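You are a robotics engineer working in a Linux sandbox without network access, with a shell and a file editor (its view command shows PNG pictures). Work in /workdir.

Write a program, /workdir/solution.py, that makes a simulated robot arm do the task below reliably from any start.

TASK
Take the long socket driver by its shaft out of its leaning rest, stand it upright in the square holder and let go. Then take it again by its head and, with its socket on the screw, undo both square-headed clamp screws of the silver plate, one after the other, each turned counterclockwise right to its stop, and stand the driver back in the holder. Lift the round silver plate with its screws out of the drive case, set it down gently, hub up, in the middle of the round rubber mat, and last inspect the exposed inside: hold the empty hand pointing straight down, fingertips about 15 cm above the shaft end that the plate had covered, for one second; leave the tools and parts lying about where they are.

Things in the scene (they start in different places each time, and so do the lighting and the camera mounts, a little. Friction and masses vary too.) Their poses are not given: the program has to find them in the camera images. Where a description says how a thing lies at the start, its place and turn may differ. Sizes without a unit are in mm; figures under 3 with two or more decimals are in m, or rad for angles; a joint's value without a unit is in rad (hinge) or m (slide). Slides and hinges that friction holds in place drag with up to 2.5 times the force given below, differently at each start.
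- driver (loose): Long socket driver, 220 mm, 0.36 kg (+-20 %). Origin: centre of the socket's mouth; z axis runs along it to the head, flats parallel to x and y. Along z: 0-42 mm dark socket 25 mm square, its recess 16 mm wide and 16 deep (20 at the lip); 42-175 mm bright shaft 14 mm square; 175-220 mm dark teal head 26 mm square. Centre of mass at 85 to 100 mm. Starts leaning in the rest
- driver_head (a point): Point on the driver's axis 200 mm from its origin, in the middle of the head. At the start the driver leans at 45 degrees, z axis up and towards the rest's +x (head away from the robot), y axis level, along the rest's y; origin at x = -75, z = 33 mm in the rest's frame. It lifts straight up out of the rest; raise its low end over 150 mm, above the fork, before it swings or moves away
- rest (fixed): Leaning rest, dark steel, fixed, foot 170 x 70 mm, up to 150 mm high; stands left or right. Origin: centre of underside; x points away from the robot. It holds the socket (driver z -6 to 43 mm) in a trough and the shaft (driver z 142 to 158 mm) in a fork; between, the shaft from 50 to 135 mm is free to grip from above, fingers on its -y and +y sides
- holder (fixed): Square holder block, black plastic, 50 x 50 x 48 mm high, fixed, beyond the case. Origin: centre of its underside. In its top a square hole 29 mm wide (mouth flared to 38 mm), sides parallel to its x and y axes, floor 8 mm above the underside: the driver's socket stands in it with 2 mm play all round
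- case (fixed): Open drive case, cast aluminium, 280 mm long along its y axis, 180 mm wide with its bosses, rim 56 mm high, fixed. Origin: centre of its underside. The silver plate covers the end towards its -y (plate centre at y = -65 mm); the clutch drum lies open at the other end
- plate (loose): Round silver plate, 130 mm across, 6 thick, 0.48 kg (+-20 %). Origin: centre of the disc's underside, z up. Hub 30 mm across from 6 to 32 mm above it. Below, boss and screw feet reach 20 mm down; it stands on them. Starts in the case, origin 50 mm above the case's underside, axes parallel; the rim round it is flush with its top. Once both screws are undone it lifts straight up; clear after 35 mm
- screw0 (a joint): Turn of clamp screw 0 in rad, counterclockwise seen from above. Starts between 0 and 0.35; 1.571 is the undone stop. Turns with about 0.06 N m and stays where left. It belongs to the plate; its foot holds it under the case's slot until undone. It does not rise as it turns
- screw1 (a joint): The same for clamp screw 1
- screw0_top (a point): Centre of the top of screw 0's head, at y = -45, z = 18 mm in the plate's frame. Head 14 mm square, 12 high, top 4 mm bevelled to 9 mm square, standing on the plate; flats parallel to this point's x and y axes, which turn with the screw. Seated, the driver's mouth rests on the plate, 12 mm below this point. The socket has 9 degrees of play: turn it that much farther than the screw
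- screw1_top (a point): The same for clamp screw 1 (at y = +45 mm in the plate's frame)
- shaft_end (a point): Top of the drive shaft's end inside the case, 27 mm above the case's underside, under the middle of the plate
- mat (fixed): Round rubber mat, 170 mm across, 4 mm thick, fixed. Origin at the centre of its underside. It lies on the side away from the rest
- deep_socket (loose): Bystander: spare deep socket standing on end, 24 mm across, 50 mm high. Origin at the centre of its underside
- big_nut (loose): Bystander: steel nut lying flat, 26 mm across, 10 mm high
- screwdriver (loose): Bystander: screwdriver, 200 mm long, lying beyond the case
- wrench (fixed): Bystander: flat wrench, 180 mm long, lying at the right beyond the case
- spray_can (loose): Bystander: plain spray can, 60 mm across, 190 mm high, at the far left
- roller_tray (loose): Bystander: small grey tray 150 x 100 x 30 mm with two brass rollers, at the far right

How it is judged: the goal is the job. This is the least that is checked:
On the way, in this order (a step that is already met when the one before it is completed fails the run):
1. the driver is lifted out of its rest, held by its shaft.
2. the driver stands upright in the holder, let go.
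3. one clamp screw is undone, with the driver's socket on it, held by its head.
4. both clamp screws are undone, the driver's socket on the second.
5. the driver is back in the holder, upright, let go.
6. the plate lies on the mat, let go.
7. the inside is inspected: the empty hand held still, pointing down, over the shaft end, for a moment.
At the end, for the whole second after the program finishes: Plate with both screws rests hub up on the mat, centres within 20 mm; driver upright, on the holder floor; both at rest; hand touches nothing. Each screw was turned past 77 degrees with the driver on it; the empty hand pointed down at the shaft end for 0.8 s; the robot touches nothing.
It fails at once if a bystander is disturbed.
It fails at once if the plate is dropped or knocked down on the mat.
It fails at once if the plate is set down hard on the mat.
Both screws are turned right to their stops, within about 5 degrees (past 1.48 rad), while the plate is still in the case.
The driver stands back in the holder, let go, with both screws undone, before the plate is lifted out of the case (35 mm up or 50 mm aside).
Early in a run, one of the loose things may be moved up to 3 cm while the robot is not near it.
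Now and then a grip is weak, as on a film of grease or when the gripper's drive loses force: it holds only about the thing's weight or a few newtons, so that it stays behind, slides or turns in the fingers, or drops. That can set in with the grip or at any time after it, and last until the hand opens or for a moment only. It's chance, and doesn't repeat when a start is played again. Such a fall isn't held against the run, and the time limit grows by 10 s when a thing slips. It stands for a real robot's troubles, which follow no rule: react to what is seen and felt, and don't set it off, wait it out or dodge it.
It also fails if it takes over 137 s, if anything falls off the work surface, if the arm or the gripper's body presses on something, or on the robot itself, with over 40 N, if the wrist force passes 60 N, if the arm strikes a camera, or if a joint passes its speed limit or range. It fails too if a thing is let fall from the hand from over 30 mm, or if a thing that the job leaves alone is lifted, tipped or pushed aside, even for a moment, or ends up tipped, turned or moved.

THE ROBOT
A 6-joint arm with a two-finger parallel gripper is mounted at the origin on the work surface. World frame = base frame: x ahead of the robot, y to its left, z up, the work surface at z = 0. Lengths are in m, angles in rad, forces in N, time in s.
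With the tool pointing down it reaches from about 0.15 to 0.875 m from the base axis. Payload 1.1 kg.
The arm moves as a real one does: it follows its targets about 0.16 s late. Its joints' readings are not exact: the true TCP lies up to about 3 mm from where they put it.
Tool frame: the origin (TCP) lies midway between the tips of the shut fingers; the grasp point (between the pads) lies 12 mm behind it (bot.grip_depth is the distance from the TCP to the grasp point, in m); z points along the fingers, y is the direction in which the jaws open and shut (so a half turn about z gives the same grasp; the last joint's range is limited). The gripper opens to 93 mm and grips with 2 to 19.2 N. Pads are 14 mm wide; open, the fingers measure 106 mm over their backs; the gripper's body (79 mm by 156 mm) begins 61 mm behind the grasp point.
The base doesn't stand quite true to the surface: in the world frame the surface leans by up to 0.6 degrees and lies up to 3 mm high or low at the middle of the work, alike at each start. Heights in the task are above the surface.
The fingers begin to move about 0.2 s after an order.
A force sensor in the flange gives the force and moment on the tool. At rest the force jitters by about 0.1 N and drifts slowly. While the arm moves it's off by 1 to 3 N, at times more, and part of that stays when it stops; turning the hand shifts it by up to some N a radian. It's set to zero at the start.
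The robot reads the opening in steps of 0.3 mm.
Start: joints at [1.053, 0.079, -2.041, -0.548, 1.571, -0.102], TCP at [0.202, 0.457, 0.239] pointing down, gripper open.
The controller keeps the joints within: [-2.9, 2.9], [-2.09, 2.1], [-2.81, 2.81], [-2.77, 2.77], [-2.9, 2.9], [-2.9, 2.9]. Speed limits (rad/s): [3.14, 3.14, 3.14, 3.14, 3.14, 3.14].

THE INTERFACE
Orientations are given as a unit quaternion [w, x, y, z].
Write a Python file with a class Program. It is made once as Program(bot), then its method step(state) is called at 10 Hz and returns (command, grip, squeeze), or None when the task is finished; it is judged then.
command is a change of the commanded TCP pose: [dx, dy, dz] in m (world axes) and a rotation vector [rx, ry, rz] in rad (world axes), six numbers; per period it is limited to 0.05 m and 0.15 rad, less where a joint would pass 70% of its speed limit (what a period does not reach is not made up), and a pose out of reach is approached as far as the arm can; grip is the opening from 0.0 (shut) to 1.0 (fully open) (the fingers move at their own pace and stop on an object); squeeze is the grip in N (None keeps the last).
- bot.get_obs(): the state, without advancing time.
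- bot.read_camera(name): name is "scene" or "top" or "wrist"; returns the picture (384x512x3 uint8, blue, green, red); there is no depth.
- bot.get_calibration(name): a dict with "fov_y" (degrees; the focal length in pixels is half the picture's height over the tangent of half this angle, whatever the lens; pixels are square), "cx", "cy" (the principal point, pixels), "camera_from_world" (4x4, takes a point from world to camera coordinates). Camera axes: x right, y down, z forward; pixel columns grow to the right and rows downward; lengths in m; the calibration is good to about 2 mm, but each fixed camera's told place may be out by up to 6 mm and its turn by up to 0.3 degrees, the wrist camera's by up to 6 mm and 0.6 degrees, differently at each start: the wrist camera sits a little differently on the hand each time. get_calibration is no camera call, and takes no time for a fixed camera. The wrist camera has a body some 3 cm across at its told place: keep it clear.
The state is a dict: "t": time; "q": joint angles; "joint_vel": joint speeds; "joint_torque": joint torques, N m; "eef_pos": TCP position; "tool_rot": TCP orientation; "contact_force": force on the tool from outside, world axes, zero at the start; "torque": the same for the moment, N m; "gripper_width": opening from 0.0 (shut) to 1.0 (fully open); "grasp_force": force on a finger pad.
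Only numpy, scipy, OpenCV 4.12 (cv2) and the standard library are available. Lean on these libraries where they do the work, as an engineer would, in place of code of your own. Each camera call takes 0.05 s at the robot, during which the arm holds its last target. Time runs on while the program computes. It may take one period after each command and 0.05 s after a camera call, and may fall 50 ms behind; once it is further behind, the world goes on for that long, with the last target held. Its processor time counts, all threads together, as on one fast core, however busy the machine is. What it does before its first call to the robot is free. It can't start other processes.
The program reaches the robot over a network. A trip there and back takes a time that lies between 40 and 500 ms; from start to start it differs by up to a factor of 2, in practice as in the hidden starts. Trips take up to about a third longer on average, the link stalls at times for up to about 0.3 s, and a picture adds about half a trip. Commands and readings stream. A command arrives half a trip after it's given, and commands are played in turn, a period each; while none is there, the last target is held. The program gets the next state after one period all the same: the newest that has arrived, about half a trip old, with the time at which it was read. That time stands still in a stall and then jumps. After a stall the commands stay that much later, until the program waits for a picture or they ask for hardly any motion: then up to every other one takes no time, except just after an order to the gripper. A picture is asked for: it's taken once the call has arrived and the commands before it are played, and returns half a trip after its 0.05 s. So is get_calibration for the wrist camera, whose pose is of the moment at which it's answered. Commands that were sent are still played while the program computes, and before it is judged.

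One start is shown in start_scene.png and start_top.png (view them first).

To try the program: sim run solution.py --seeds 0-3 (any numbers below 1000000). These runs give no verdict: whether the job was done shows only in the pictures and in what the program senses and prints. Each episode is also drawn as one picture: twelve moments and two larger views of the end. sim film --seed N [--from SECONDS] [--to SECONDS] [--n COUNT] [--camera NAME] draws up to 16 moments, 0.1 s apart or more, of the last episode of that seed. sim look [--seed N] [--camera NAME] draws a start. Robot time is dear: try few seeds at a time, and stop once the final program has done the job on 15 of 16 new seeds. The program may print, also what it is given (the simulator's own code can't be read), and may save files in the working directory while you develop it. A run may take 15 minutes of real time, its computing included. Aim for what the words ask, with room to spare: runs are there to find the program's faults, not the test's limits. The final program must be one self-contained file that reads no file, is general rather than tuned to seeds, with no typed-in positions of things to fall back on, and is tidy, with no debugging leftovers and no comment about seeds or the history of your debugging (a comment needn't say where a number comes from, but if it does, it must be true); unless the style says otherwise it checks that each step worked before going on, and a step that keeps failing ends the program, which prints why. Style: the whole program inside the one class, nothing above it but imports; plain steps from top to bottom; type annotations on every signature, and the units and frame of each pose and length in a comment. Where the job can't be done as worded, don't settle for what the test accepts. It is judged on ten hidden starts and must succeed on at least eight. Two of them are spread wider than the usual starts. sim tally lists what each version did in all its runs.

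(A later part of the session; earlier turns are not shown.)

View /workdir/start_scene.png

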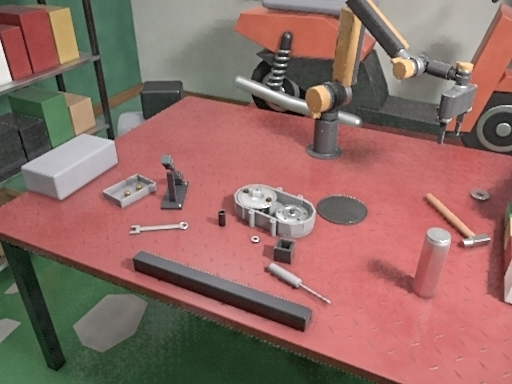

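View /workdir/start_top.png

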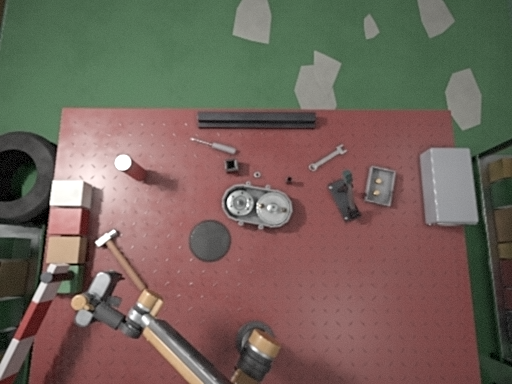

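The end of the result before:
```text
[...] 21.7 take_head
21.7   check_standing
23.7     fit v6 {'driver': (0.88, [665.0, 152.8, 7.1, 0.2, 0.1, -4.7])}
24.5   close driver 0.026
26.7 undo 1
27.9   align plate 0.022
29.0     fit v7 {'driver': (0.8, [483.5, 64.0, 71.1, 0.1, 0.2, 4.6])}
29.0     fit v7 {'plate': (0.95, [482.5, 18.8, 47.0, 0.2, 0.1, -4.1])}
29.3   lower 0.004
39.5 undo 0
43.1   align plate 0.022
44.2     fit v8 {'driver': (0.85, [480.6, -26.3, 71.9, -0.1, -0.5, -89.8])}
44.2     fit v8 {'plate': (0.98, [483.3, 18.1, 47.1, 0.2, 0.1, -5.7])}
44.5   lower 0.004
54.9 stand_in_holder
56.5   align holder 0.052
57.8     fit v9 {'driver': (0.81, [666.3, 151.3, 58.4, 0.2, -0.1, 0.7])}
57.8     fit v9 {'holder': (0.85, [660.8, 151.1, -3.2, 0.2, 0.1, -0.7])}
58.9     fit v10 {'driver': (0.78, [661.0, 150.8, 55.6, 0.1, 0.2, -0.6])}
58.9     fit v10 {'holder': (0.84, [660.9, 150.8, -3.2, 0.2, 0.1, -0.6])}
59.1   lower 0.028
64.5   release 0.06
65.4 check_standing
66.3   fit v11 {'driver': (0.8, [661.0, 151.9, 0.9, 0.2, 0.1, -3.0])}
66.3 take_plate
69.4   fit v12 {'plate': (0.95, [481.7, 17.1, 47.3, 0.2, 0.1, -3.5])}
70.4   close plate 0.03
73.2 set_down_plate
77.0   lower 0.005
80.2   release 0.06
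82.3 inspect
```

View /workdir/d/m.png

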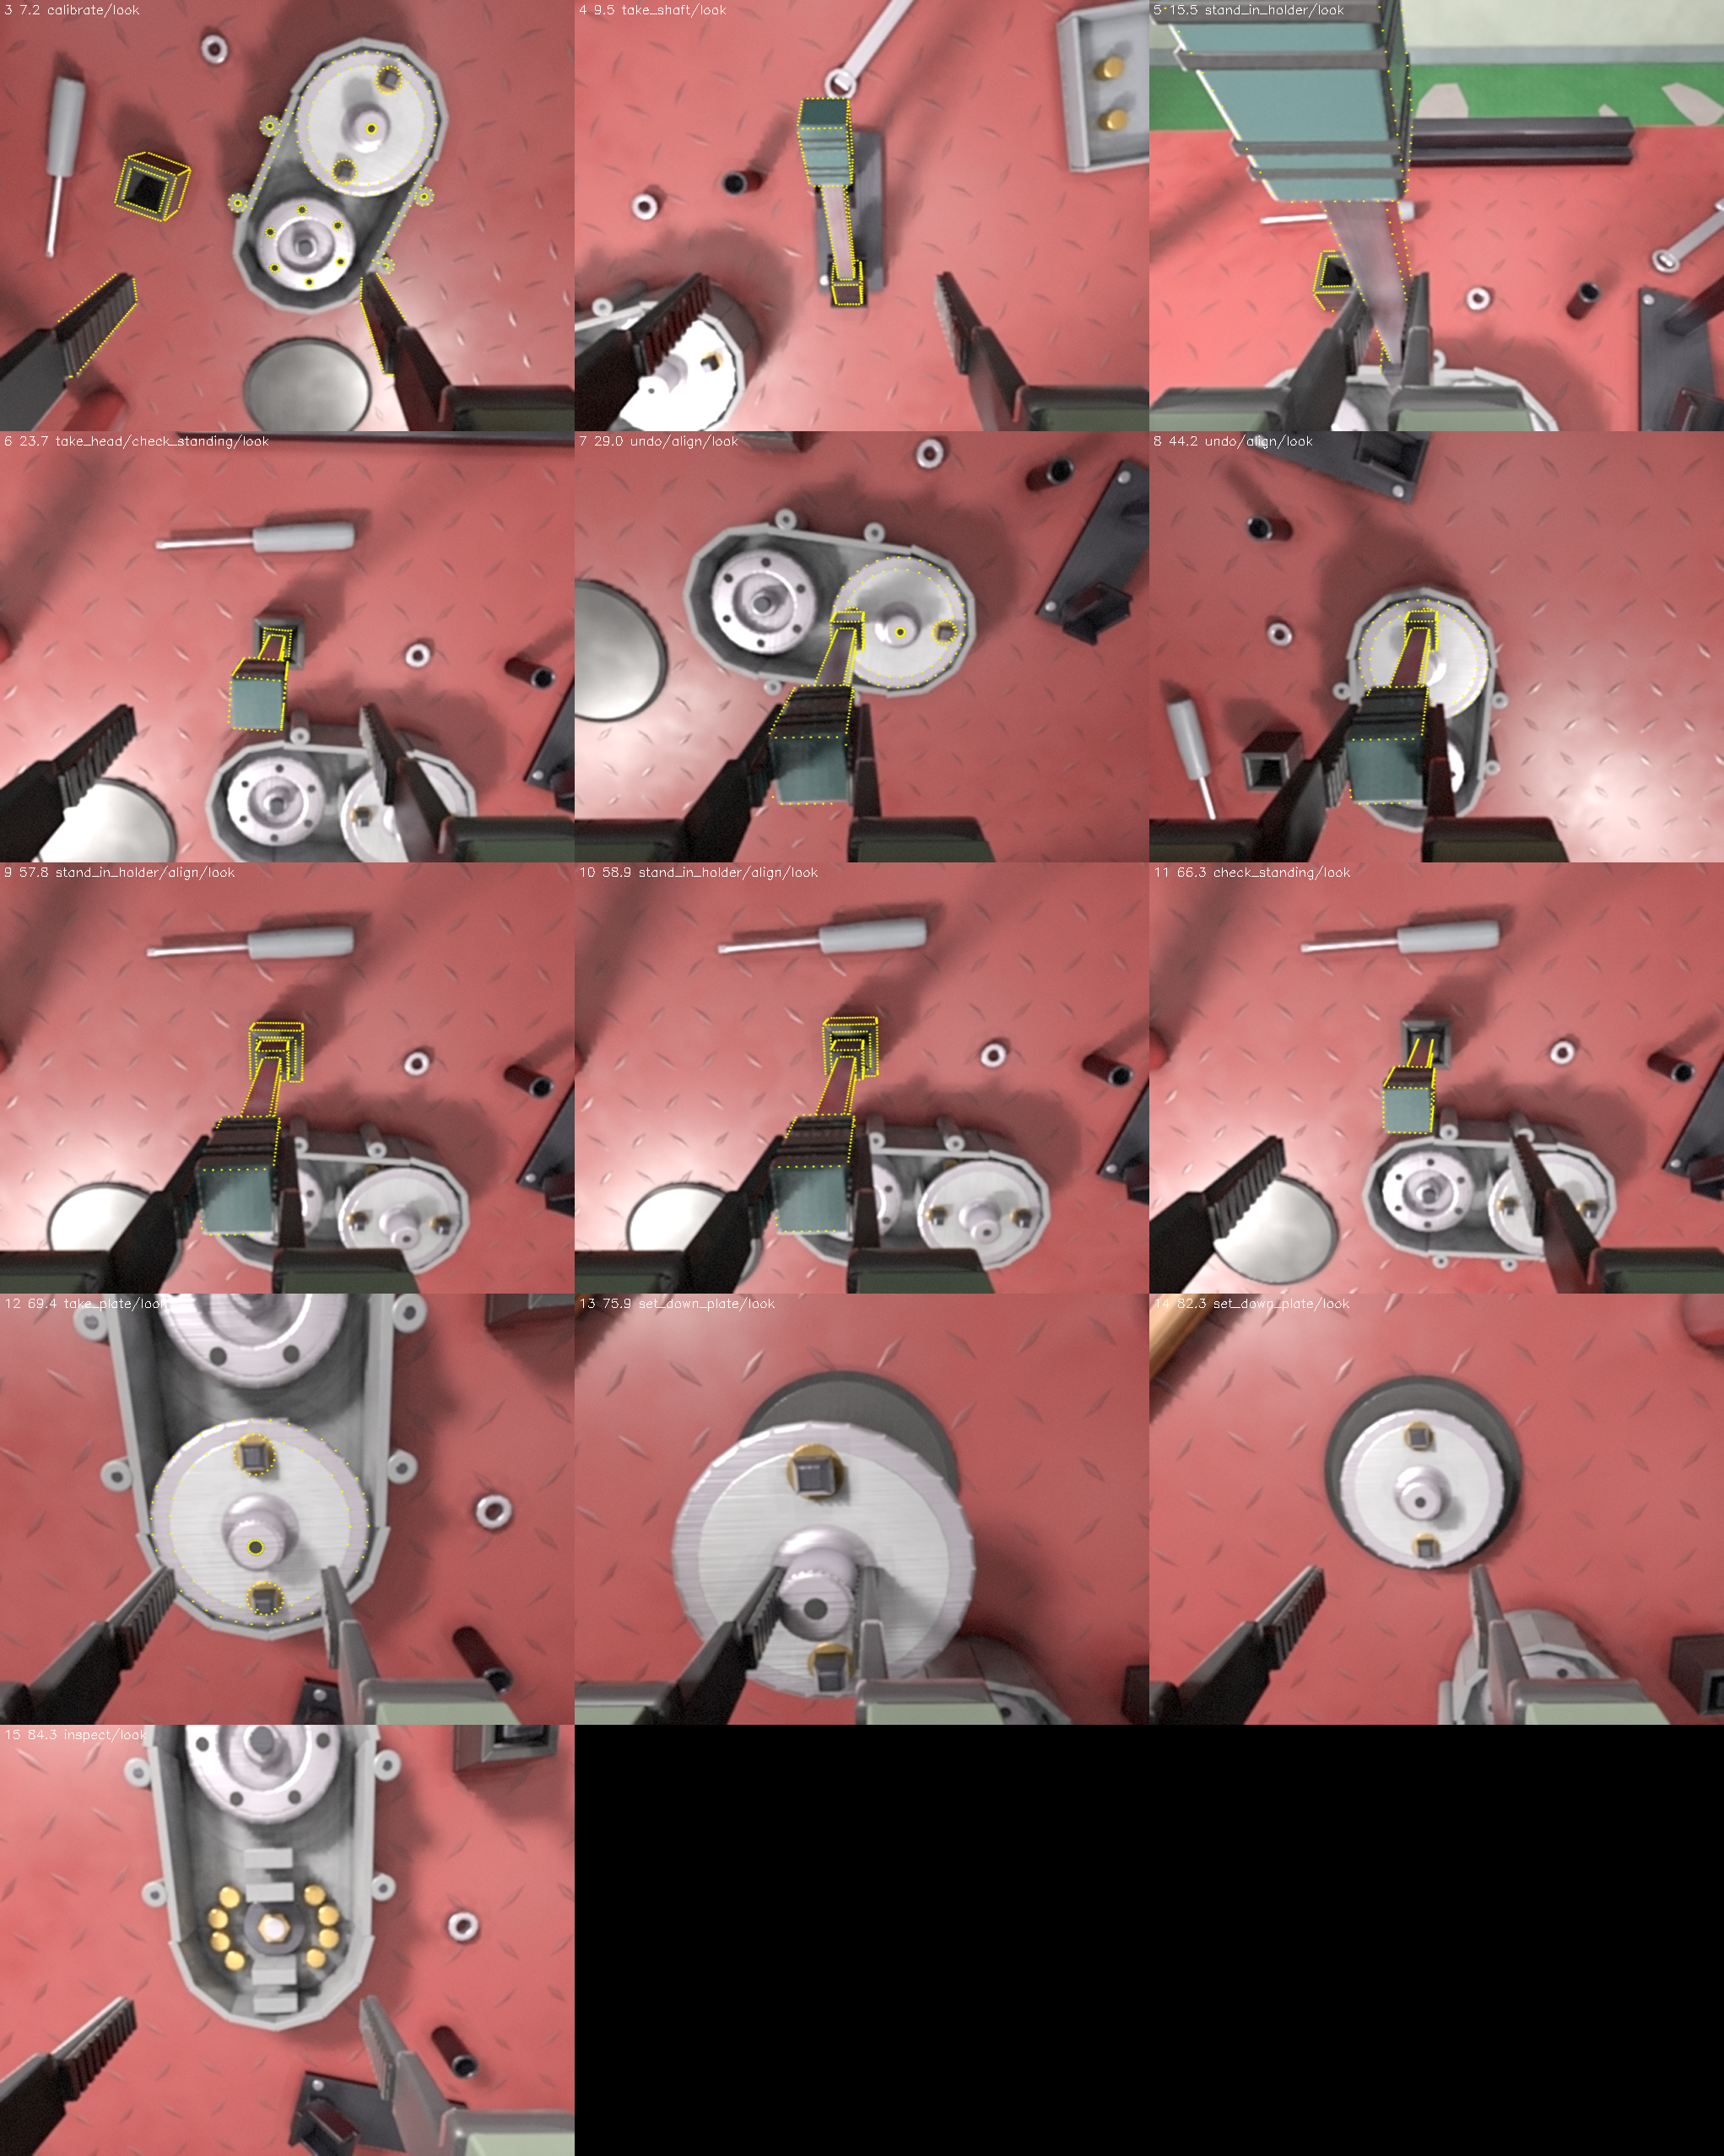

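```bash
cd /workdir; python3 tl.py t -1 17.5 21.6 2; echo; python3 tl.py t -1 24.8 27.4 2;echo; python3 tl.py t -1 29.3 40.4 2; echo; python3 tl.py t -1 45 55.6 2; echo;  python3 tl.py t -1 59.5 65.6 2
```

```bash
cd /workdir; python3 tl.py t -1 70.8 74 2; python3 tl.py t -1 76.5 81.4 1
```

```text
17.68 [673.81 151.5  166.75] tz142.4 yaw-0.0 F [ 1.81 -5.71  0.31] M [-39.9   78.93   1.55] w13.8 g19.2 stand_in_holder/lower/carry_to/move
17.87 [673.49 151.42 147.82] tz136.9 yaw-0.0 F [ 3.41 -5.74  1.85] M [-37.28  75.74   2.33] w13.8 g19.2 stand_in_holder/lower/carry_to/move
18.07 [673.95 151.52 145.64] tz131.4 yaw-0.1 F [ 2.85 -5.53  3.2 ] M [-37.92  70.08   1.73] w13.8 g19.2 stand_in_holder/lower/carry_to/move
18.25 [673.8  151.5  140.56] tz127.0 yaw-0.1 F [ 2.78 -5.94  2.74] M [-39.34  70.66   1.44] w13.8 g19.2 stand_in_holder/lower/carry_to/move
18.43 [673.7  151.52 135.3 ] tz125.9 yaw-0.1 F [ 3.08 -5.11  2.65] M [-37.25  70.99   1.92] w13.8 g19.2 stand_in_holder/lower/carry_to/move
18.66 [673.65 151.73 129.52] tz125.9 yaw-0.1 F [ 0.21 -5.64  5.76] M [-39.83  79.68  -0.49] w13.8 g19.2 stand_in_holder/lower/settle/wait
19.12 [673.52 151.75 124.96] tz123.6 yaw-0.0 F [ 0.65 -5.94  3.06] M [-40.03 112.46  -1.63] w13.8 g19.2 stand_in_holder/lower/carry_to/move
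19.32 [673.54 151.74 124.97] tz117.0 yaw-0.0 F [ 0.63 -5.71  2.69] M [-39.75 114.84  -1.49] w13.8 g19.2 stand_in_holder/lower/carry_to/move
19.52 [673.69 151.79 124.79] tz109.8 yaw-0.0 F [ 0.56 -5.46  3.44] M [-38.77 109.01  -0.2 ] w13.8 g19.2 stand_in_holder/lower/carry_to/move
19.70 [673.69 151.82 121.34] tz103.2 yaw-0.0 F [ 0.59 -5.44  3.96] M [-39.24 110.17  -0.32] w13.8 g19.2 stand_in_holder/lower/carry_to/move
19.95 [673.62 151.77 112.52] tz100.9 yaw-0.0 F [ 0.72 -5.21  3.15] M [-41.39 109.42  -3.32] w13.8 g19.2 stand_in_holder/lower/carry_to/move
20.14 [673.58 151.75 105.85] tz100.9 yaw-0.0 F [ 0.64 -5.36  3.85] M [-42.85 110.5   -5.01] w13.8 g19.2 stand_in_holder/lower/settle/wait
20.65 [673.63 151.71 100.2 ] tz100.2 yaw-0.0 F [-0.26 -6.29  3.38] M [-50.47 114.55 -10.79] w13.8 g19.2 stand_in_holder/lower/move
20.84 [673.67 151.64 100.19] tz100.2 yaw-0.0 F [-0.32 -5.98  3.65] M [-44.53 115.95  -6.8 ] w13.8 g19.2 stand_in_holder/release/wait
21.04 [673.67 151.64  99.88] tz100.2 yaw-0.1 F [-0.55 -6.15  3.61] M [-43.85 116.26  -7.09] w13.8 g19.2 stand_in_holder/release/wait
21.25 [674.1  151.65 100.43] tz100.2 yaw-0.1 F [ 2.98 -5.2   7.13] M [-39.78  16.01   1.03] w17.3 g0.0 stand_in_holder/release/wait
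21.45 [674.71 151.63 101.04] tz126.9 yaw-0.1 F [ 2.8  -5.65  6.67] M [-39.3   20.75   2.18] w57.6 g0.0 stand_in_holder/move

24.94 [665.84 151.99 191.87] tz191.6 yaw-4.6 F [ 4.09 -6.18  0.44] M [-20.06 -10.22  24.26] w50.1 g0.0 take_head/close/wait
25.15 [665.98 152.05 191.54] tz191.6 yaw-4.7 F [ 3.74 -3.88  1.11] M [-7.82 -3.74 18.99] w26.3 g19.1 take_head/close/settle/wait
25.33 [665.98 151.94 191.52] tz192.8 yaw-4.7 F [ 3.71 -6.25  0.98] M [-27.49  -8.14  25.45] w26.3 g18.8 take_head/move
25.84 [666.09 151.96 191.5 ] tz207.1 yaw-4.7 F [ 3.68 -6.16  2.43] M [-30.58  -5.37  26.13] w26.3 g18.8 take_head/move
26.01 [666.1  151.98 191.52] tz234.5 yaw-4.7 F [ 3.51 -6.1   2.55] M [-32.6   -5.44  25.61] w26.3 g18.8 take_head/move
26.25 [663.95 151.84 192.43] tz263.1 yaw-4.8 F [ 3.76 -6.44 -5.32] M [-22.14  -7.97  28.08] w26.3 g18.7 take_head/move
26.45 [665.19 151.99 213.57] tz285.7 yaw-4.8 F [ 3.67 -6.31 -4.8 ] M [-19.21 -15.53  23.51] w26.3 g18.7 take_head/move
26.66 [665.78 152.1  244.03] tz291.6 yaw-4.8 F [ 3.61 -6.06 -4.48] M [-19.06 -14.61  24.95] w26.3 g18.7 take_head/move
26.85 [665.88 152.09 270.39] tz291.2 yaw-4.8 F [ 2.99 -6.59 -2.51] M [-18.6   -9.46  22.16] w26.3 g18.7 undo/carry_to/move
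27.05 [666.   152.03 287.59] tz289.4 yaw-4.8 F [ 3.82 -6.16 -2.91] M [-20.72 -11.47  25.21] w26.3 g18.7 undo/carry_to/move
27.25 [664.18 151.57 290.96] tz287.1 yaw-4.6 F [ 4.13 -5.58 -2.79] M [-10.19 -21.93  23.86] w26.3 g18.7 undo/carry_to/move

29.35 [486.86  63.28 259.21] tz261.8 yaw4.3 F [ 3.38 -5.34 -3.77] M [-17.41 -11.25  20.63] w26.3 g18.7 undo/lower/carry_to/move
29.56 [486.94  62.86 259.58] tz257.0 yaw4.3 F [ 3.61 -5.03 -3.62] M [-16.3   -9.55  21.61] w26.3 g18.7 undo/lower/carry_to/move
29.77 [488.55  62.28 261.94] tz251.9 yaw4.2 F [ 3.51 -5.33 -3.3 ] M [-17.88 -12.4   21.34] w26.3 g18.7 undo/lower/carry_to/move
29.96 [489.38  62.3  261.67] tz247.1 yaw4.2 F [ 3.74 -4.71 -2.92] M [-17.3  -17.02  19.84] w26.3 g18.7 undo/lower/carry_to/move
30.17 [488.82  62.29 255.44] tz245.4 yaw4.2 F [ 3.48 -5.11 -3.79] M [-19.07 -13.49  21.07] w26.3 g18.7 undo/lower/carry_to/move
30.37 [488.74  62.31 250.04] tz245.4 yaw4.3 F [ 3.49 -5.76 -3.25] M [-18.65 -12.27  22.02] w26.3 g18.7 undo/lower/settle/wait
30.84 [488.73  62.29 245.3 ] tz244.4 yaw4.2 F [ 3.81 -4.82 -3.52] M [-16.87 -11.67  19.83] w26.3 g18.7 undo/lower/carry_to/move
31.07 [488.7   62.3  245.26] tz243.2 yaw4.2 F [ 3.24 -4.92 -3.32] M [-17.75 -11.41  20.28] w26.3 g18.7 undo/lower
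31.24 [488.72  62.29 245.11] tz242.0 yaw4.2 F [ 3.65 -5.28 -3.24] M [-17.25 -10.68  20.46] w26.3 g18.7 undo/lower
31.43 [488.69  62.31 244.12] tz240.8 yaw4.3 F [ 3.27 -4.79 -3.47] M [-17.26 -11.32  19.77] w26.3 g18.7 undo/lower
31.68 [488.68  62.31 242.67] tz239.6 yaw4.3 F [ 3.41 -4.87 -3.48] M [-16.24 -10.52  19.89] w26.3 g18.7 undo/lower
31.84 [488.69  62.3  241.7 ] tz238.4 yaw4.2 F [ 3.45 -5.2  -3.67] M [-16.98 -11.05  18.87] w26.3 g18.7 undo/lower
32.08 [489.37  62.28 241.32] tz237.8 yaw4.2 F [ 2.95 -5.07  0.66] M [-23.09   1.    18.56] w26.3 g18.7 undo/lower/settle/wait
32.27 [490.07  62.27 241.28] tz238.7 yaw4.2 F [ 2.48 -5.5   5.39] M [-29.39  12.77  18.95] w26.3 g18.7 undo/lower/move
32.76 [490.96  62.2  241.23] tz241.2 yaw4.3 F [ 1.94 -5.36  9.17] M [-37.38  27.03  19.33] w26.3 g18.7 undo/lower/move
32.95 [490.95  62.2  241.21] tz241.2 yaw4.3 F [ 2.03 -4.96  9.33] M [-37.26  26.72  19.47] w26.3 g18.7 undo/carry_to/move
33.16 [490.46  62.21 241.23] tz241.2 yaw4.2 F [ 2.36 -5.04  8.24] M [-27.48  16.1   18.21] w26.3 g18.7 undo/carry_to/move
33.38 [489.8   62.22 241.26] tz241.2 yaw4.7 F [ 2.74 -5.09  6.61] M [-20.45   4.45  13.8 ] w26.3 g18.6 undo/carry_to/move
33.55 [489.77  62.27 241.27] tz241.2 yaw7.3 F [ 3.1  -4.39  6.28] M [-15.14   1.91  13.99] w26.3 g18.6 undo/carry_to/move
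33.77 [489.71  62.43 241.26] tz241.2 yaw14.8 F [ 3.65 -2.66  5.73] M [-2.1   1.2   1.21] w26.3 g18.5 undo/carry_to/move
33.96 [489.64  62.61 241.27] tz241.2 yaw22.8 F [ 2.99 -2.08  6.4 ] M [13.26  4.52 -2.17] w26.3 g18.5 undo/carry_to/move
34.17 [489.54  63.03 241.28] tz241.2 yaw32.6 F [ 1.92 -1.82  5.36] M [21.25  9.75 -4.58] w26.3 g18.5 undo/carry_to/move
34.35 [489.41  63.44 241.26] tz241.2 yaw40.5 F [ 1.12 -0.25  6.25] M [ 26.91  18.54 -10.16] w26.3 g18.5 undo/carry_to/move
34.58 [489.27  63.95 241.27] tz241.2 yaw51.1 F [0.05 0.41 7.14] M [ 32.07  32.26 -13.79] w26.3 g18.5 undo/carry_to/move
34.77 [489.01  64.28 241.28] tz241.2 yaw59.3 F [-0.96  0.14  5.83] M [ 30.99  42.93 -15.82] w26.3 g18.5 undo/carry_to/move
34.95 [488.74  64.57 241.26] tz241.2 yaw67.3 F [-2.21  1.24  5.94] M [ 30.53  53.99 -17.79] w26.3 g18.5 undo/carry_to/move
35.14 [488.44  64.81 241.26] tz241.2 yaw75.7 F [-2.75  1.75  5.14] M [ 28.17  66.56 -18.63] w26.3 g18.5 undo/carry_to/move
35.35 [488.14  64.92 241.27] tz241.2 yaw82.6 F [-3.72  1.36  5.56] M [ 26.61  76.89 -17.99] w26.3 g18.5 undo/carry_to/move
35.58 [488.01  64.93 241.27] tz241.2 yaw85.2 F [-4.05  0.97  5.41] M [ 24.69  81.07 -19.34] w26.3 g18.6 undo/carry_to/move
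35.77 [487.99  64.94 241.28] tz241.2 yaw85.7 F [-4.32  1.08  5.7 ] M [ 23.26  81.14 -19.2 ] w26.3 g18.6 undo/carry_to/move
35.98 [487.94  64.93 241.28] tz241.2 yaw86.7 F [-4.77  1.23  5.5 ] M [ 22.96  83.63 -19.86] w26.3 g18.6 undo/carry_to/move
36.17 [487.87  64.95 241.27] tz241.2 yaw88.1 F [-4.84  1.27  6.07] M [ 23.25  84.28 -19.75] w26.3 g18.6 undo/carry_to/move
36.32 [487.8   64.94 241.27] tz241.2 yaw89.3 F [-5.6   1.03  5.67] M [ 20.3   87.96 -21.28] w26.3 g18.6 undo/carry_to/move
36.40 [487.77  64.94 241.27] tz241.2 yaw90.0 F [-4.78  0.83  5.51] M [ 19.28  86.59 -20.1 ] w26.3 g18.6 undo/carry_to/move
36.78 [487.62  64.93 241.27] tz241.2 yaw92.8 F [-5.28  1.14  6.15] M [ 18.49  89.65 -18.87] w26.3 g18.6 undo/carry_to/move
36.96 [487.57  64.92 241.27] tz241.2 yaw93.9 F [-5.52  1.07  6.01] M [ 15.78  91.28 -21.07] w26.3 g18.6 undo/carry_to/move
37.14 [487.5   64.89 241.27] tz241.2 yaw95.3 F [-6.03  0.59  6.46] M [ 16.32  94.21 -21.58] w26.3 g18.6 undo/carry_to/move
37.37 [487.42  64.87 241.26] tz241.2 yaw97.2 F [-5.33  0.33  5.39] M [ 12.51  88.35 -22.64] w26.3 g18.6 undo/carry_to/move
37.58 [487.42  64.79 241.23] tz241.2 yaw98.9 F [-5.72  0.76  5.64] M [  7.51  81.83 -25.31] w26.0 g18.6 undo/carry_to/move
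37.77 [487.29  64.73 241.23] tz241.2 yaw100.4 F [-5.7   0.29  5.14] M [  4.68  77.03 -31.69] w26.0 g18.6 undo/settle/wait
37.98 [487.23  64.65 241.2 ] tz241.2 yaw101.8 F [-5.68  0.33  5.41] M [  1.73  67.78 -29.13] w26.0 g18.7 undo/carry_to/move
38.43 [487.22  64.63 241.19] tz241.2 yaw102.6 F [-5.61  0.15  5.25] M [  0.74  66.77 -31.43] w26.0 g18.7 undo/carry_to/move
38.64 [487.22  64.62 241.19] tz241.2 yaw102.2 F [-5.46  0.29  5.22] M [ -1.68  63.74 -17.23] w26.0 g18.9 undo/carry_to/move
38.84 [487.23  64.62 241.2 ] tz247.0 yaw96.8 F [-4.05  0.85  5.61] M [-0.14 43.85 -2.63] w26.0 g19.0 undo/move
39.05 [487.25  64.61 241.21] tz263.7 yaw89.9 F [-3.45  1.15  3.93] M [-2.29 17.64  0.83] w26.0 g19.0 undo/move
39.24 [487.07  64.57 241.25] tz280.5 yaw87.1 F [-1.65  0.17  1.66] M [-10.67 -17.89  -1.83] w26.0 g19.0 undo/move
39.45 [485.26  65.03 248.37] tz286.2 yaw86.8 F [-3.27  1.26 -3.23] M [ 6.86 18.48 -5.21] w26.0 g18.9 undo/move
39.64 [486.37  65.49 267.01] tz286.2 yaw86.8 F [-2.53  0.13 -3.74] M [-1.41  7.23 -6.47] w26.0 g18.9 undo/carry_to/move
39.85 [486.78  65.55 282.26] tz286.2 yaw86.8 F [-2.47  0.57 -3.18] M [ 1.62  5.76 -3.63] w26.0 g18.9 undo/carry_to/move
40.01 [486.65  65.55 285.35] tz286.2 yaw86.7 F [-2.36  0.51 -3.81] M [ 2.46  7.92 -4.19] w26.0 g18.9 undo/carry_to/move
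40.24 [486.61  64.66 285.68] tz286.2 yaw83.5 F [-2.1   0.95 -2.76] M [ 4.19  5.31 -3.9 ] w26.0 g18.9 undo/carry_to/move

45.01 [478.07 -32.28 264.03] tz252.5 yaw-92.1 F [ -2.72 -11.76  -3.45] M [-38.23   6.88  39.03] w26.0 g18.9 undo/lower/carry_to/move
45.19 [478.77 -32.33 263.54] tz248.4 yaw-92.2 F [ -2.66 -11.73  -2.88] M [-36.76   5.46  37.18] w26.0 g18.9 undo/lower/carry_to/move
45.39 [478.21 -32.22 256.59] tz248.0 yaw-92.2 F [ -2.64 -12.45  -4.12] M [-37.42   8.44  38.35] w26.0 g18.9 undo/lower/settle/wait
45.59 [478.11 -32.2  250.56] tz247.5 yaw-92.2 F [ -2.71 -11.54  -3.16] M [-38.27   9.94  38.99] w26.0 g18.9 undo/lower/carry_to/move
46.06 [478.42 -32.23 248.16] tz246.4 yaw-92.2 F [ -1.64 -11.78  -2.88] M [-40.91 -28.04  38.88] w26.0 g19.0 undo/lower
46.29 [478.36 -32.2  248.  ] tz245.2 yaw-92.2 F [ -1.61 -11.8   -2.67] M [-43.52 -37.18  37.63] w26.0 g19.0 undo/lower
46.51 [478.42 -32.2  247.17] tz244.0 yaw-92.2 F [ -1.13 -12.04  -2.3 ] M [-42.44 -49.25  38.4 ] w26.0 g19.0 undo/lower
46.71 [478.29 -32.18 245.72] tz242.8 yaw-92.2 F [ -0.86 -12.21  -3.42] M [-44.95 -73.22  39.31] w26.0 g19.1 undo/lower
46.91 [478.03 -32.13 244.27] tz241.6 yaw-92.2 F [ -0.87 -12.61  -3.53] M [-43.97 -64.69  38.85] w26.0 g19.1 undo/lower
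47.11 [478.08 -32.14 243.16] tz240.4 yaw-92.2 F [ -0.49 -12.4   -3.43] M [-43.87 -63.03  38.46] w26.0 g19.0 undo/lower
47.31 [478.11 -32.17 242.  ] tz239.2 yaw-92.2 F [ -0.76 -12.41  -2.83] M [-41.3  -59.61  37.56] w26.0 g19.0 undo/lower
47.50 [478.67 -32.24 241.87] tz239.2 yaw-92.2 F [ -1.96 -11.7    1.7 ] M [-23.05  -8.18  37.77] w26.0 g18.9 undo/lower/settle/wait
47.92 [479.53 -32.35 241.69] tz241.7 yaw-92.2 F [ -4.24 -10.69   9.53] M [ 6.72 79.13 37.88] w26.0 g18.9 undo/lower/move
48.17 [479.54 -32.35 241.69] tz241.7 yaw-92.2 F [ -4.52 -10.73   9.7 ] M [ 7.   80.36 37.58] w26.0 g18.9 undo/carry_to/move
48.38 [479.54 -32.36 241.71] tz241.7 yaw-92.2 F [ -4.51 -10.48   9.72] M [ 7.01 79.86 37.54] w26.0 g18.9 undo/carry_to/move
48.58 [479.3  -32.32 241.72] tz241.7 yaw-92.2 F [ -3.65 -10.73   8.8 ] M [-2.57 46.12 38.04] w26.0 g18.9 undo/carry_to/move
48.79 [479.09 -32.3  241.75] tz241.7 yaw-91.3 F [ -2.59 -10.94   6.76] M [-13.5   17.12  29.92] w26.0 g18.8 undo/carry_to/move
48.98 [479.05 -32.4  241.8 ] tz241.7 yaw-87.0 F [ -0.8  -11.53   3.53] M [-26.42 -29.5   28.15] w26.0 g18.9 undo/carry_to/move
49.17 [479.54 -32.62 241.85] tz241.7 yaw-79.5 F [  0.82 -12.03   2.05] M [-31.6  -69.58  26.51] w26.0 g18.9 undo/carry_to/move
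49.37 [480.27 -32.83 241.86] tz241.7 yaw-71.0 F [  1.84 -10.8    1.98] M [-18.36 -73.07  21.84] w26.0 g18.9 undo/carry_to/move
49.58 [481.05 -32.56 241.84] tz241.7 yaw-61.2 F [  3.08 -10.81   2.23] M [ -8.86 -74.3   22.23] w26.0 g18.9 undo/carry_to/move
49.74 [481.58 -32.25 241.81] tz241.7 yaw-54.0 F [ 2.2  -9.3   2.44] M [ -2.29 -68.24  22.05] w26.0 g18.9 undo/carry_to/move
49.98 [482.31 -31.65 241.81] tz241.7 yaw-43.1 F [ 3.88 -8.67  2.13] M [  7.54 -62.44  20.1 ] w26.0 g18.8 undo/carry_to/move
50.18 [482.81 -31.08 241.77] tz241.7 yaw-34.0 F [ 3.41 -7.49  2.34] M [ 14.98 -55.11  17.97] w26.0 g18.8 undo/carry_to/move
50.38 [483.22 -30.49 241.77] tz241.7 yaw-25.4 F [ 4.67 -7.09  2.75] M [ 18.56 -48.2   15.92] w26.0 g18.8 undo/carry_to/move
50.58 [483.54 -29.82 241.77] tz241.7 yaw-16.1 F [ 4.19 -6.27  3.85] M [ 21.62 -40.06  14.62] w26.0 g18.8 undo/carry_to/move
50.78 [483.66 -29.28 241.73] tz241.7 yaw-9.4 F [ 4.46 -5.08  3.49] M [ 24.8  -34.42  10.7 ] w26.0 g18.8 undo/carry_to/move
50.98 [483.77 -29.05 241.71] tz241.7 yaw-6.7 F [ 4.17 -4.98  3.52] M [ 28.41 -33.57  10.59] w26.0 g18.8 undo/carry_to/move
51.18 [483.87 -28.83 241.7 ] tz241.7 yaw-6.1 F [ 3.98 -4.46  3.93] M [ 29.89 -32.47   8.98] w26.0 g18.8 undo/carry_to/move
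51.33 [483.89 -28.72 241.69] tz241.7 yaw-5.6 F [ 3.75 -4.68  4.  ] M [ 30.58 -30.64   7.98] w26.0 g18.8 undo/carry_to/move
51.57 [483.91 -28.56 241.69] tz241.7 yaw-3.9 F [ 4.32 -4.4   4.74] M [ 29.81 -30.93   7.37] w26.0 g18.8 undo/carry_to/move
51.77 [483.9  -28.43 241.68] tz241.7 yaw-2.2 F [ 4.53 -4.34  5.59] M [ 29.23 -28.78   7.85] w26.0 g18.8 undo/carry_to/move
51.98 [483.92 -28.29 241.69] tz241.7 yaw-0.6 F [ 3.97 -4.12  5.27] M [ 29.3  -27.22   6.58] w26.0 g18.8 undo/carry_to/move
52.08 [483.93 -28.22 241.7 ] tz241.7 yaw0.3 F [ 4.02 -3.38  5.64] M [ 29.57 -27.11   5.44] w26.0 g18.8 undo/carry_to/move
52.38 [483.91 -28.06 241.67] tz241.7 yaw2.7 F [ 3.53 -4.27  5.08] M [ 28.38 -25.27   6.08] w26.0 g18.8 undo/carry_to/move
52.56 [483.92 -27.95 241.69] tz241.7 yaw4.2 F [ 3.92 -3.81  5.32] M [ 28.55 -23.33   5.31] w26.0 g18.8 undo/carry_to/move
52.77 [483.91 -27.81 241.69] tz241.7 yaw5.9 F [ 3.86 -3.51  4.86] M [ 31.22 -23.91   3.73] w26.0 g18.8 undo/carry_to/move
52.99 [483.9  -27.68 241.65] tz241.7 yaw7.7 F [ 3.63 -3.05  4.75] M [ 29.64 -21.48   3.18] w26.0 g18.8 undo/carry_to/move
53.17 [483.91 -27.57 241.66] tz241.7 yaw9.1 F [ 4.27 -3.44  4.59] M [ 29.78 -20.51   3.35] w26.0 g18.8 undo/settle/wait
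53.67 [484.06 -27.41 241.67] tz241.7 yaw11.0 F [ 3.7  -3.11  5.06] M [ 24.55 -14.89  -0.24] w26.0 g18.8 undo/carry_to/move
53.88 [484.07 -27.4  241.66] tz241.7 yaw11.0 F [ 3.64 -3.18  5.73] M [ 23.99 -14.29  -1.1 ] w26.0 g18.8 undo/carry_to/move
54.07 [484.08 -27.4  241.67] tz243.0 yaw9.8 F [ 3.36 -3.09  5.6 ] M [ 25.06 -12.84  16.48] w26.0 g18.9 undo/move
54.27 [484.05 -27.39 241.65] tz255.2 yaw3.6 F [ 3.26 -4.32  4.52] M [ 16.15 -15.27  25.17] w26.0 g19.0 undo/move
54.51 [483.97 -27.72 241.62] tz273.2 yaw-3.8 F [ 4.23 -4.73  6.51] M [ 15.22 -20.55  29.62] w26.0 g19.0 undo/move
54.64 [483.11 -27.55 241.69] tz285.5 yaw-4.6 F [ 4.07 -5.02  1.56] M [ 15.96 -44.84  27.86] w26.0 g19.0 undo/move
54.90 [482.1  -28.41 257.76] tz286.7 yaw-5.0 F [ 3.17 -6.21 -3.36] M [-20.92 -12.67  24.85] w26.0 g19.0 stand_in_holder/carry_to/move
55.10 [483.44 -28.73 277.  ] tz287.0 yaw-5.0 F [ 3.85 -6.49 -3.77] M [-19.31 -16.73  24.19] w26.0 g19.0 stand_in_holder/carry_to/move
55.28 [483.66 -28.71 285.08] tz287.7 yaw-5.0 F [ 3.77 -6.   -4.11] M [-16.9  -15.54  25.61] w26.0 g19.0 stand_in_holder/carry_to/move
55.44 [485.3  -27.71 287.13] tz288.5 yaw-5.1 F [ 3.22 -6.45 -3.68] M [-20.24  -8.82  25.06] w26.0 g19.0 stand_in_holder/carry_to/move

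59.51 [664.03 150.26 247.39] tz239.4 yaw-1.2 F [ 3.77 -5.61 -3.69] M [-15.4  -14.16  23.05] w26.0 g19.0 stand_in_holder/lower/carry_to/move
59.73 [663.93 150.27 246.88] tz234.1 yaw-1.2 F [ 3.63 -5.6  -3.83] M [-16.2  -13.07  23.43] w26.0 g19.0 stand_in_holder/lower/carry_to/move
59.90 [664.09 149.89 244.37] tz228.7 yaw-1.2 F [ 3.95 -5.42 -3.49] M [-17.62 -16.19  23.99] w26.0 g19.0 stand_in_holder/lower/carry_to/move
60.10 [664.01 149.68 237.86] tz224.5 yaw-1.2 F [ 3.4  -5.32 -2.95] M [-19.14 -11.35  21.69] w26.0 g19.0 stand_in_holder/lower/carry_to/move
60.32 [664.03 149.66 231.95] tz223.4 yaw-1.2 F [ 3.59 -5.14 -3.62] M [-15.92 -11.97  22.11] w26.0 g19.0 stand_in_holder/lower/carry_to/move
60.49 [664.06 149.66 227.68] tz223.4 yaw-1.2 F [ 3.99 -5.3  -3.79] M [-17.07 -14.39  23.01] w26.0 g19.0 stand_in_holder/lower/settle/wait
61.00 [664.09 149.65 223.59] tz221.1 yaw-1.2 F [ 3.77 -5.34 -3.33] M [-17.35 -12.95  22.67] w26.0 g19.0 stand_in_holder/lower/carry_to/move
61.23 [664.07 149.69 223.55] tz214.5 yaw-1.2 F [ 3.68 -5.43 -3.38] M [-17.41 -13.92  22.42] w26.0 g19.0 stand_in_holder/lower/carry_to/move
61.43 [664.13 149.69 222.77] tz207.3 yaw-1.2 F [ 3.35 -5.32 -3.02] M [-16.81 -12.23  21.09] w26.0 g19.0 stand_in_holder/lower/carry_to/move
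61.58 [664.11 149.67 219.55] tz200.7 yaw-1.2 F [ 3.71 -5.41 -3.39] M [-17.39 -12.81  22.29] w26.0 g19.0 stand_in_holder/lower/carry_to/move
61.83 [664.02 149.67 210.84] tz198.4 yaw-1.2 F [ 3.29 -5.84 -3.53] M [-17.9  -12.79  22.4 ] w26.0 g19.0 stand_in_holder/lower/carry_to/move
62.00 [663.99 149.66 205.09] tz197.2 yaw-1.2 F [ 3.46 -5.14 -3.36] M [-16.17 -12.53  21.43] w26.0 g19.0 stand_in_holder/lower
62.23 [663.97 149.63 199.42] tz196.0 yaw-1.2 F [ 4.15 -5.56 -4.06] M [-17.09 -14.32  24.21] w26.0 g19.0 stand_in_holder/lower
62.43 [664.11 149.68 198.14] tz194.8 yaw-1.2 F [ 3.3  -5.47 -3.51] M [-17.64 -14.59  23.07] w26.0 g19.0 stand_in_holder/lower
62.58 [664.07 149.66 197.18] tz193.6 yaw-1.2 F [ 3.75 -5.36 -3.46] M [-16.81 -13.42  22.32] w26.0 g19.0 stand_in_holder/lower
62.79 [664.07 149.67 195.87] tz192.4 yaw-1.2 F [ 3.66 -5.56 -3.45] M [-17.71 -13.78  23.62] w26.0 g19.0 stand_in_holder/lower
63.03 [664.06 149.65 194.36] tz191.2 yaw-1.2 F [ 3.71 -5.7  -3.57] M [-17.83 -13.27  23.64] w26.0 g19.0 stand_in_holder/lower
63.22 [664.05 149.66 193.28] tz190.0 yaw-1.2 F [ 3.83 -5.5  -3.74] M [-17.9  -13.96  23.72] w26.0 g19.0 stand_in_holder/lower
63.43 [664.05 149.67 191.98] tz188.8 yaw-1.2 F [ 3.41 -5.9  -3.89] M [-17.58 -12.61  23.33] w26.0 g19.0 stand_in_holder/lower
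63.62 [664.39 149.69 191.49] tz187.6 yaw-1.2 F [ 3.41 -5.83 -1.59] M [-25.58  -3.2   23.71] w26.0 g19.0 stand_in_holder/lower
63.83 [664.94 149.7  191.47] tz187.6 yaw-1.2 F [ 2.76 -6.19  2.23] M [-36.48  14.3   22.38] w26.0 g19.0 stand_in_holder/lower/settle/wait
64.31 [665.88 149.67 191.43] tz190.5 yaw-1.2 F [ 1.68 -6.42  7.66] M [-55.01  42.31  21.72] w26.0 g19.0 stand_in_holder/lower/move
64.50 [665.89 149.67 191.43] tz191.4 yaw-1.2 F [ 1.59 -6.52  7.6 ] M [-54.61  41.98  22.55] w26.0 g19.0 stand_in_holder/release/wait
64.69 [665.8  149.65 191.44] tz191.4 yaw-1.2 F [ 1.68 -6.19  8.68] M [-52.66  41.08  21.17] w26.0 g19.0 stand_in_holder/release/wait
64.91 [664.93 149.67 191.41] tz191.4 yaw-1.2 F [ 2.57 -5.6   5.83] M [-27.93  14.12  21.  ] w26.0 g19.0 stand_in_holder/release/wait
65.07 [664.04 149.65 190.55] tz206.4 yaw-1.2 F [ 4.07 -5.5  -0.23] M [-16.17 -12.14  23.04] w46.6 g0.0 stand_in_holder/move
65.32 [663.9  149.61 190.46] tz251.4 yaw-1.2 F [ 3.47 -5.24 -0.11] M [-16.56 -12.2   22.04] w59.8 g0.0 stand_in_holder/move
65.51 [662.91 149.47 191.6 ] tz265.0 yaw-1.2 F [ 3.31 -5.5  -1.41] M [-17.11 -11.95  23.87] w60.1 g0.0 check_standing/move
```

```text
71.02 [481.48  16.94  59.74] tz60.3 yaw84.3 F [-2.41  0.62  0.18] M [ 2.48  6.8  -4.06] w43.8 g0.0 take_plate/close/settle/wait
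71.21 [481.44  16.94  59.73] tz61.0 yaw84.3 F [-3.98  0.91  2.46] M [ 5.59 39.03 -4.86] w29.2 g19.2 take_plate/move
71.73 [481.44  16.95  59.71] tz67.8 yaw84.3 F [-5.52  0.99  5.67] M [ 6.29 62.88 -4.86] w29.2 g19.2 take_plate/move
71.95 [481.44  16.95  59.71] tz77.8 yaw84.3 F [-5.23  0.87  5.46] M [ 5.75 62.91 -5.19] w29.2 g19.2 take_plate/move
72.12 [480.54  16.98  60.05] tz87.1 yaw84.3 F [ 3.69  0.39 -7.76] M [  -6.95 -124.92   -2.58] w29.2 g19.2 take_plate/move
72.34 [479.2   16.95  68.15] tz90.3 yaw84.3 F [-1.93  0.71 -4.82] M [ 4.97  5.72 -3.32] w29.2 g19.2 take_plate/move
72.53 [479.95  16.87  78.77] tz95.4 yaw84.3 F [-1.79  0.8  -4.61] M [ 3.76  6.92 -3.64] w29.2 g19.2 take_plate/move
72.73 [481.04  16.81  87.33] tz110.3 yaw84.3 F [-2.42  1.35 -3.97] M [ 4.77  6.49 -3.25] w29.2 g19.2 take_plate/move
72.92 [480.95  16.82  89.72] tz125.2 yaw84.3 F [-2.17  0.82 -5.32] M [ 3.27  6.6  -3.49] w29.2 g19.2 take_plate/move
73.13 [481.03  16.79  99.07] tz130.3 yaw84.3 F [-1.24  1.42 -4.67] M [ 3.68  5.88 -1.92] w29.2 g19.2 take_plate/move
73.34 [481.35  16.79 113.78] tz130.3 yaw84.3 F [-2.7   0.78 -4.74] M [ 2.6   7.23 -4.33] w29.2 g19.2 set_down_plate/carry_to/move
73.53 [481.63  16.77 125.53] tz130.2 yaw84.3 F [-2.16  0.97 -3.95] M [ 3.79  6.68 -2.38] w29.2 g19.2 set_down_plate/carry_to/move
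73.73 [481.21  17.32 129.22] tz130.2 yaw84.3 F [-2.25  0.57 -4.44] M [-0.89  7.05 -3.15] w29.2 g19.2 set_down_plate/carry_to/move
73.93 [479.17  29.27 129.75] tz130.2 yaw84.2 F [-2.56 -0.55 -4.11] M [-6.62  4.81 -3.59] w29.2 g19.2 set_down_plate/carry_to/move
76.52 [407.19 350.87 110.03] tz47.0 yaw84.3 F [-1.56  0.52 -4.  ] M [ 2.77  6.49 -2.75] w29.2 g19.2 set_down_plate/settle/wait
76.60 [407.02 350.76  94.15] tz47.0 yaw84.3 F [-2.21  0.84 -3.22] M [ 1.67  6.03 -2.74] w29.2 g19.2 set_down_plate/settle/wait
76.72 [406.59 350.48  70.91] tz46.4 yaw84.3 F [-3.02  0.75 -4.34] M [ 1.59  7.03 -4.22] w29.2 g19.2 set_down_plate/lower/carry_to/move
77.12 [406.41 350.45  47.82] tz44.7 yaw84.3 F [-1.84  0.58 -4.34] M [ 1.23  5.61 -2.95] w29.2 g19.2 set_down_plate/lower/carry_to/move
77.19 [406.33 350.39  47.77] tz42.3 yaw84.3 F [-1.94  0.33 -4.69] M [ 1.1   6.64 -3.68] w29.2 g19.2 set_down_plate/lower/carry_to/move
77.30 [406.2  350.32  47.63] tz40.6 yaw84.3 F [-1.86  0.58 -4.22] M [ 1.34  5.57 -3.22] w29.2 g19.2 set_down_plate/lower/carry_to/move
77.41 [406.08 350.23  47.19] tz40.0 yaw84.3 F [-2.03  0.53 -4.21] M [ 1.69  6.23 -2.52] w29.2 g19.2 set_down_plate/lower/carry_to/move
77.53 [406.03 350.19  46.33] tz40.0 yaw84.3 F [-2.08  0.78 -4.4 ] M [ 3.73  7.26 -2.95] w29.2 g19.2 set_down_plate/lower/settle/wait
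77.62 [406.02 350.18  44.93] tz40.0 yaw84.3 F [-2.31  0.81 -4.78] M [ 4.01  7.98 -2.5 ] w29.2 g19.2 set_down_plate/lower/settle/wait
77.72 [405.89 350.1   42.74] tz39.0 yaw84.3 F [-1.8   1.03 -4.11] M [ 1.64  5.23 -2.01] w29.2 g19.2 set_down_plate/lower/carry_to/move
78.09 [405.86 350.08  39.98] tz38.0 yaw84.3 F [-1.76  0.95 -3.9 ] M [ 1.72  5.14 -2.34] w29.2 g19.2 set_down_plate/lower/carry_to/move
78.15 [405.87 350.07  39.98] tz37.4 yaw84.3 F [-1.77  0.76 -4.06] M [ 1.53  5.   -2.07] w29.2 g19.2 set_down_plate/lower
78.27 [405.87 350.08  39.97] tz36.8 yaw84.3 F [-1.65  0.72 -4.04] M [ 1.37  4.75 -2.73] w29.2 g19.2 set_down_plate/lower
78.41 [405.89 350.1   39.96] tz36.2 yaw84.3 F [-1.52  0.79 -4.24] M [ 0.93  5.17 -2.29] w29.2 g19.2 set_down_plate/lower
78.49 [405.92 350.11  39.54] tz35.6 yaw84.3 F [-1.84  0.62 -4.19] M [ 1.74  4.88 -2.6 ] w29.2 g19.2 set_down_plate/lower
78.61 [405.86 350.07  38.39] tz35.0 yaw84.3 F [-1.91  1.07 -4.04] M [ 2.59  5.68 -2.14] w29.2 g19.2 set_down_plate/lower
78.71 [405.83 350.05  37.57] tz34.4 yaw84.3 F [-2.2   1.07 -3.98] M [ 2.13  6.13 -3.31] w29.2 g19.2 set_down_plate/lower
78.79 [405.82 350.06  37.05] tz33.8 yaw84.3 F [-2.1   0.49 -4.12] M [ 1.68  6.18 -3.92] w29.2 g19.2 set_down_plate/lower
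78.90 [405.86 350.06  36.43] tz33.2 yaw84.3 F [-2.41  0.48 -4.03] M [ 1.08  5.53 -3.86] w29.2 g19.2 set_down_plate/lower
78.95 [405.86 350.07  36.14] tz32.6 yaw84.3 F [-2.12  0.32 -3.66] M [ 0.14  5.05 -4.1 ] w29.2 g19.2 set_down_plate/lower
79.11 [405.84 350.05  35.16] tz32.0 yaw84.3 F [-2.06  0.54 -3.99] M [ 1.36  6.36 -3.25] w29.2 g19.2 set_down_plate/lower
79.21 [405.81 350.04  34.55] tz31.4 yaw84.3 F [-2.71  0.67 -3.91] M [ 1.58  6.36 -4.76] w29.2 g19.2 set_down_plate/lower
79.31 [405.84 350.04  33.96] tz30.8 yaw84.3 F [-2.38  0.26 -3.96] M [ 1.39  6.69 -5.19] w29.2 g19.2 set_down_plate/lower
79.38 [405.83 350.05  33.52] tz30.2 yaw84.3 F [-2.13  0.4  -4.26] M [ 1.51  7.25 -5.23] w29.2 g19.2 set_down_plate/lower
79.51 [405.82 350.02  32.75] tz29.6 yaw84.3 F [-2.5   0.22 -4.34] M [ 1.25  7.81 -5.42] w29.2 g19.2 set_down_plate/lower
79.61 [405.94 350.15  32.46] tz29.6 yaw84.3 F [-4.23 -0.89  0.37] M [-24.91  49.19  -4.37] w29.2 g19.2 set_down_plate/lower/settle/wait
79.68 [406.07 350.22  32.41] tz29.6 yaw84.4 F [-5.65 -2.23  3.85] M [-47.89  77.48  -0.88] w29.2 g19.2 set_down_plate/lower/settle/wait
79.81 [406.34 350.38  32.34] tz31.0 yaw84.4 F [-8.36 -4.34 10.09] M [-84.62 132.32   1.28] w29.2 g19.3 set_down_plate/lower/move
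80.18 [406.82 350.75  32.28] tz32.3 yaw84.4 F [-11.4   -6.31  17.05] M [-123.16  199.33    4.61] w29.2 g19.3 set_down_plate/lower/move
80.25 [406.8  350.76  32.27] tz32.3 yaw84.4 F [-11.54  -6.35  17.12] M [-123.36  201.03    4.6 ] w29.2 g19.3 set_down_plate/release/wait
80.41 [406.82 350.75  32.29] tz32.3 yaw84.4 F [-11.57  -6.63  17.32] M [-124.86  200.66    4.57] w29.2 g19.3 set_down_plate/release/wait
80.50 [406.8  350.74  32.26] tz32.3 yaw84.4 F [-11.72  -6.38  17.1 ] M [-124.23  200.76    4.5 ] w29.2 g19.3 set_down_plate/release/wait
80.58 [406.8  350.72  32.28] tz32.3 yaw84.4 F [-9.44 -4.77 14.88] M [-95.59 157.62   3.89] w29.2 g19.3 set_down_plate/release/wait
80.65 [406.67 350.67  32.33] tz32.3 yaw84.4 F [-5.55 -1.28  7.77] M [-36.9   81.35   2.5 ] w29.2 g19.2 set_down_plate/release/wait
80.80 [406.58 350.53  32.29] tz32.3 yaw84.4 F [-1.84  0.78  0.22] M [ 4.73  3.3  -3.74] w30.3 g0.0 set_down_plate/release/wait
80.89 [406.28 350.29  32.01] tz41.1 yaw84.4 F [-1.58  0.65  0.04] M [ 1.61  4.48 -2.9 ] w49.5 g0.0 set_down_plate/move
80.98 [406.16 350.22  31.92] tz67.3 yaw84.4 F [-2.09  0.82  0.24] M [ 1.26  6.61 -3.68] w58.5 g0.0 set_down_plate/move
81.09 [406.08 350.16  31.83] tz102.3 yaw84.4 F [-1.95  0.84 -0.16] M [ 3.02  5.82 -2.33] w59.8 g0.0 set_down_plate/move
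81.17 [406.1  350.17  32.  ] tz137.3 yaw84.4 F [-2.11  0.88  0.12] M [ 1.51  6.08 -2.57] w60.1 g0.0 set_down_plate/move
81.31 [405.9  350.04  33.03] tz163.6 yaw84.3 F [-2.17  0.48  0.05] M [ 1.98  5.23 -3.62] w60.1 g0.0 set_down_plate/move
81.39 [405.48 349.74  38.36] tz172.3 yaw84.3 F [-1.95  1.3  -1.73] M [ 3.84  7.16 -3.13] w60.1 g0.0 set_down_plate/move
```

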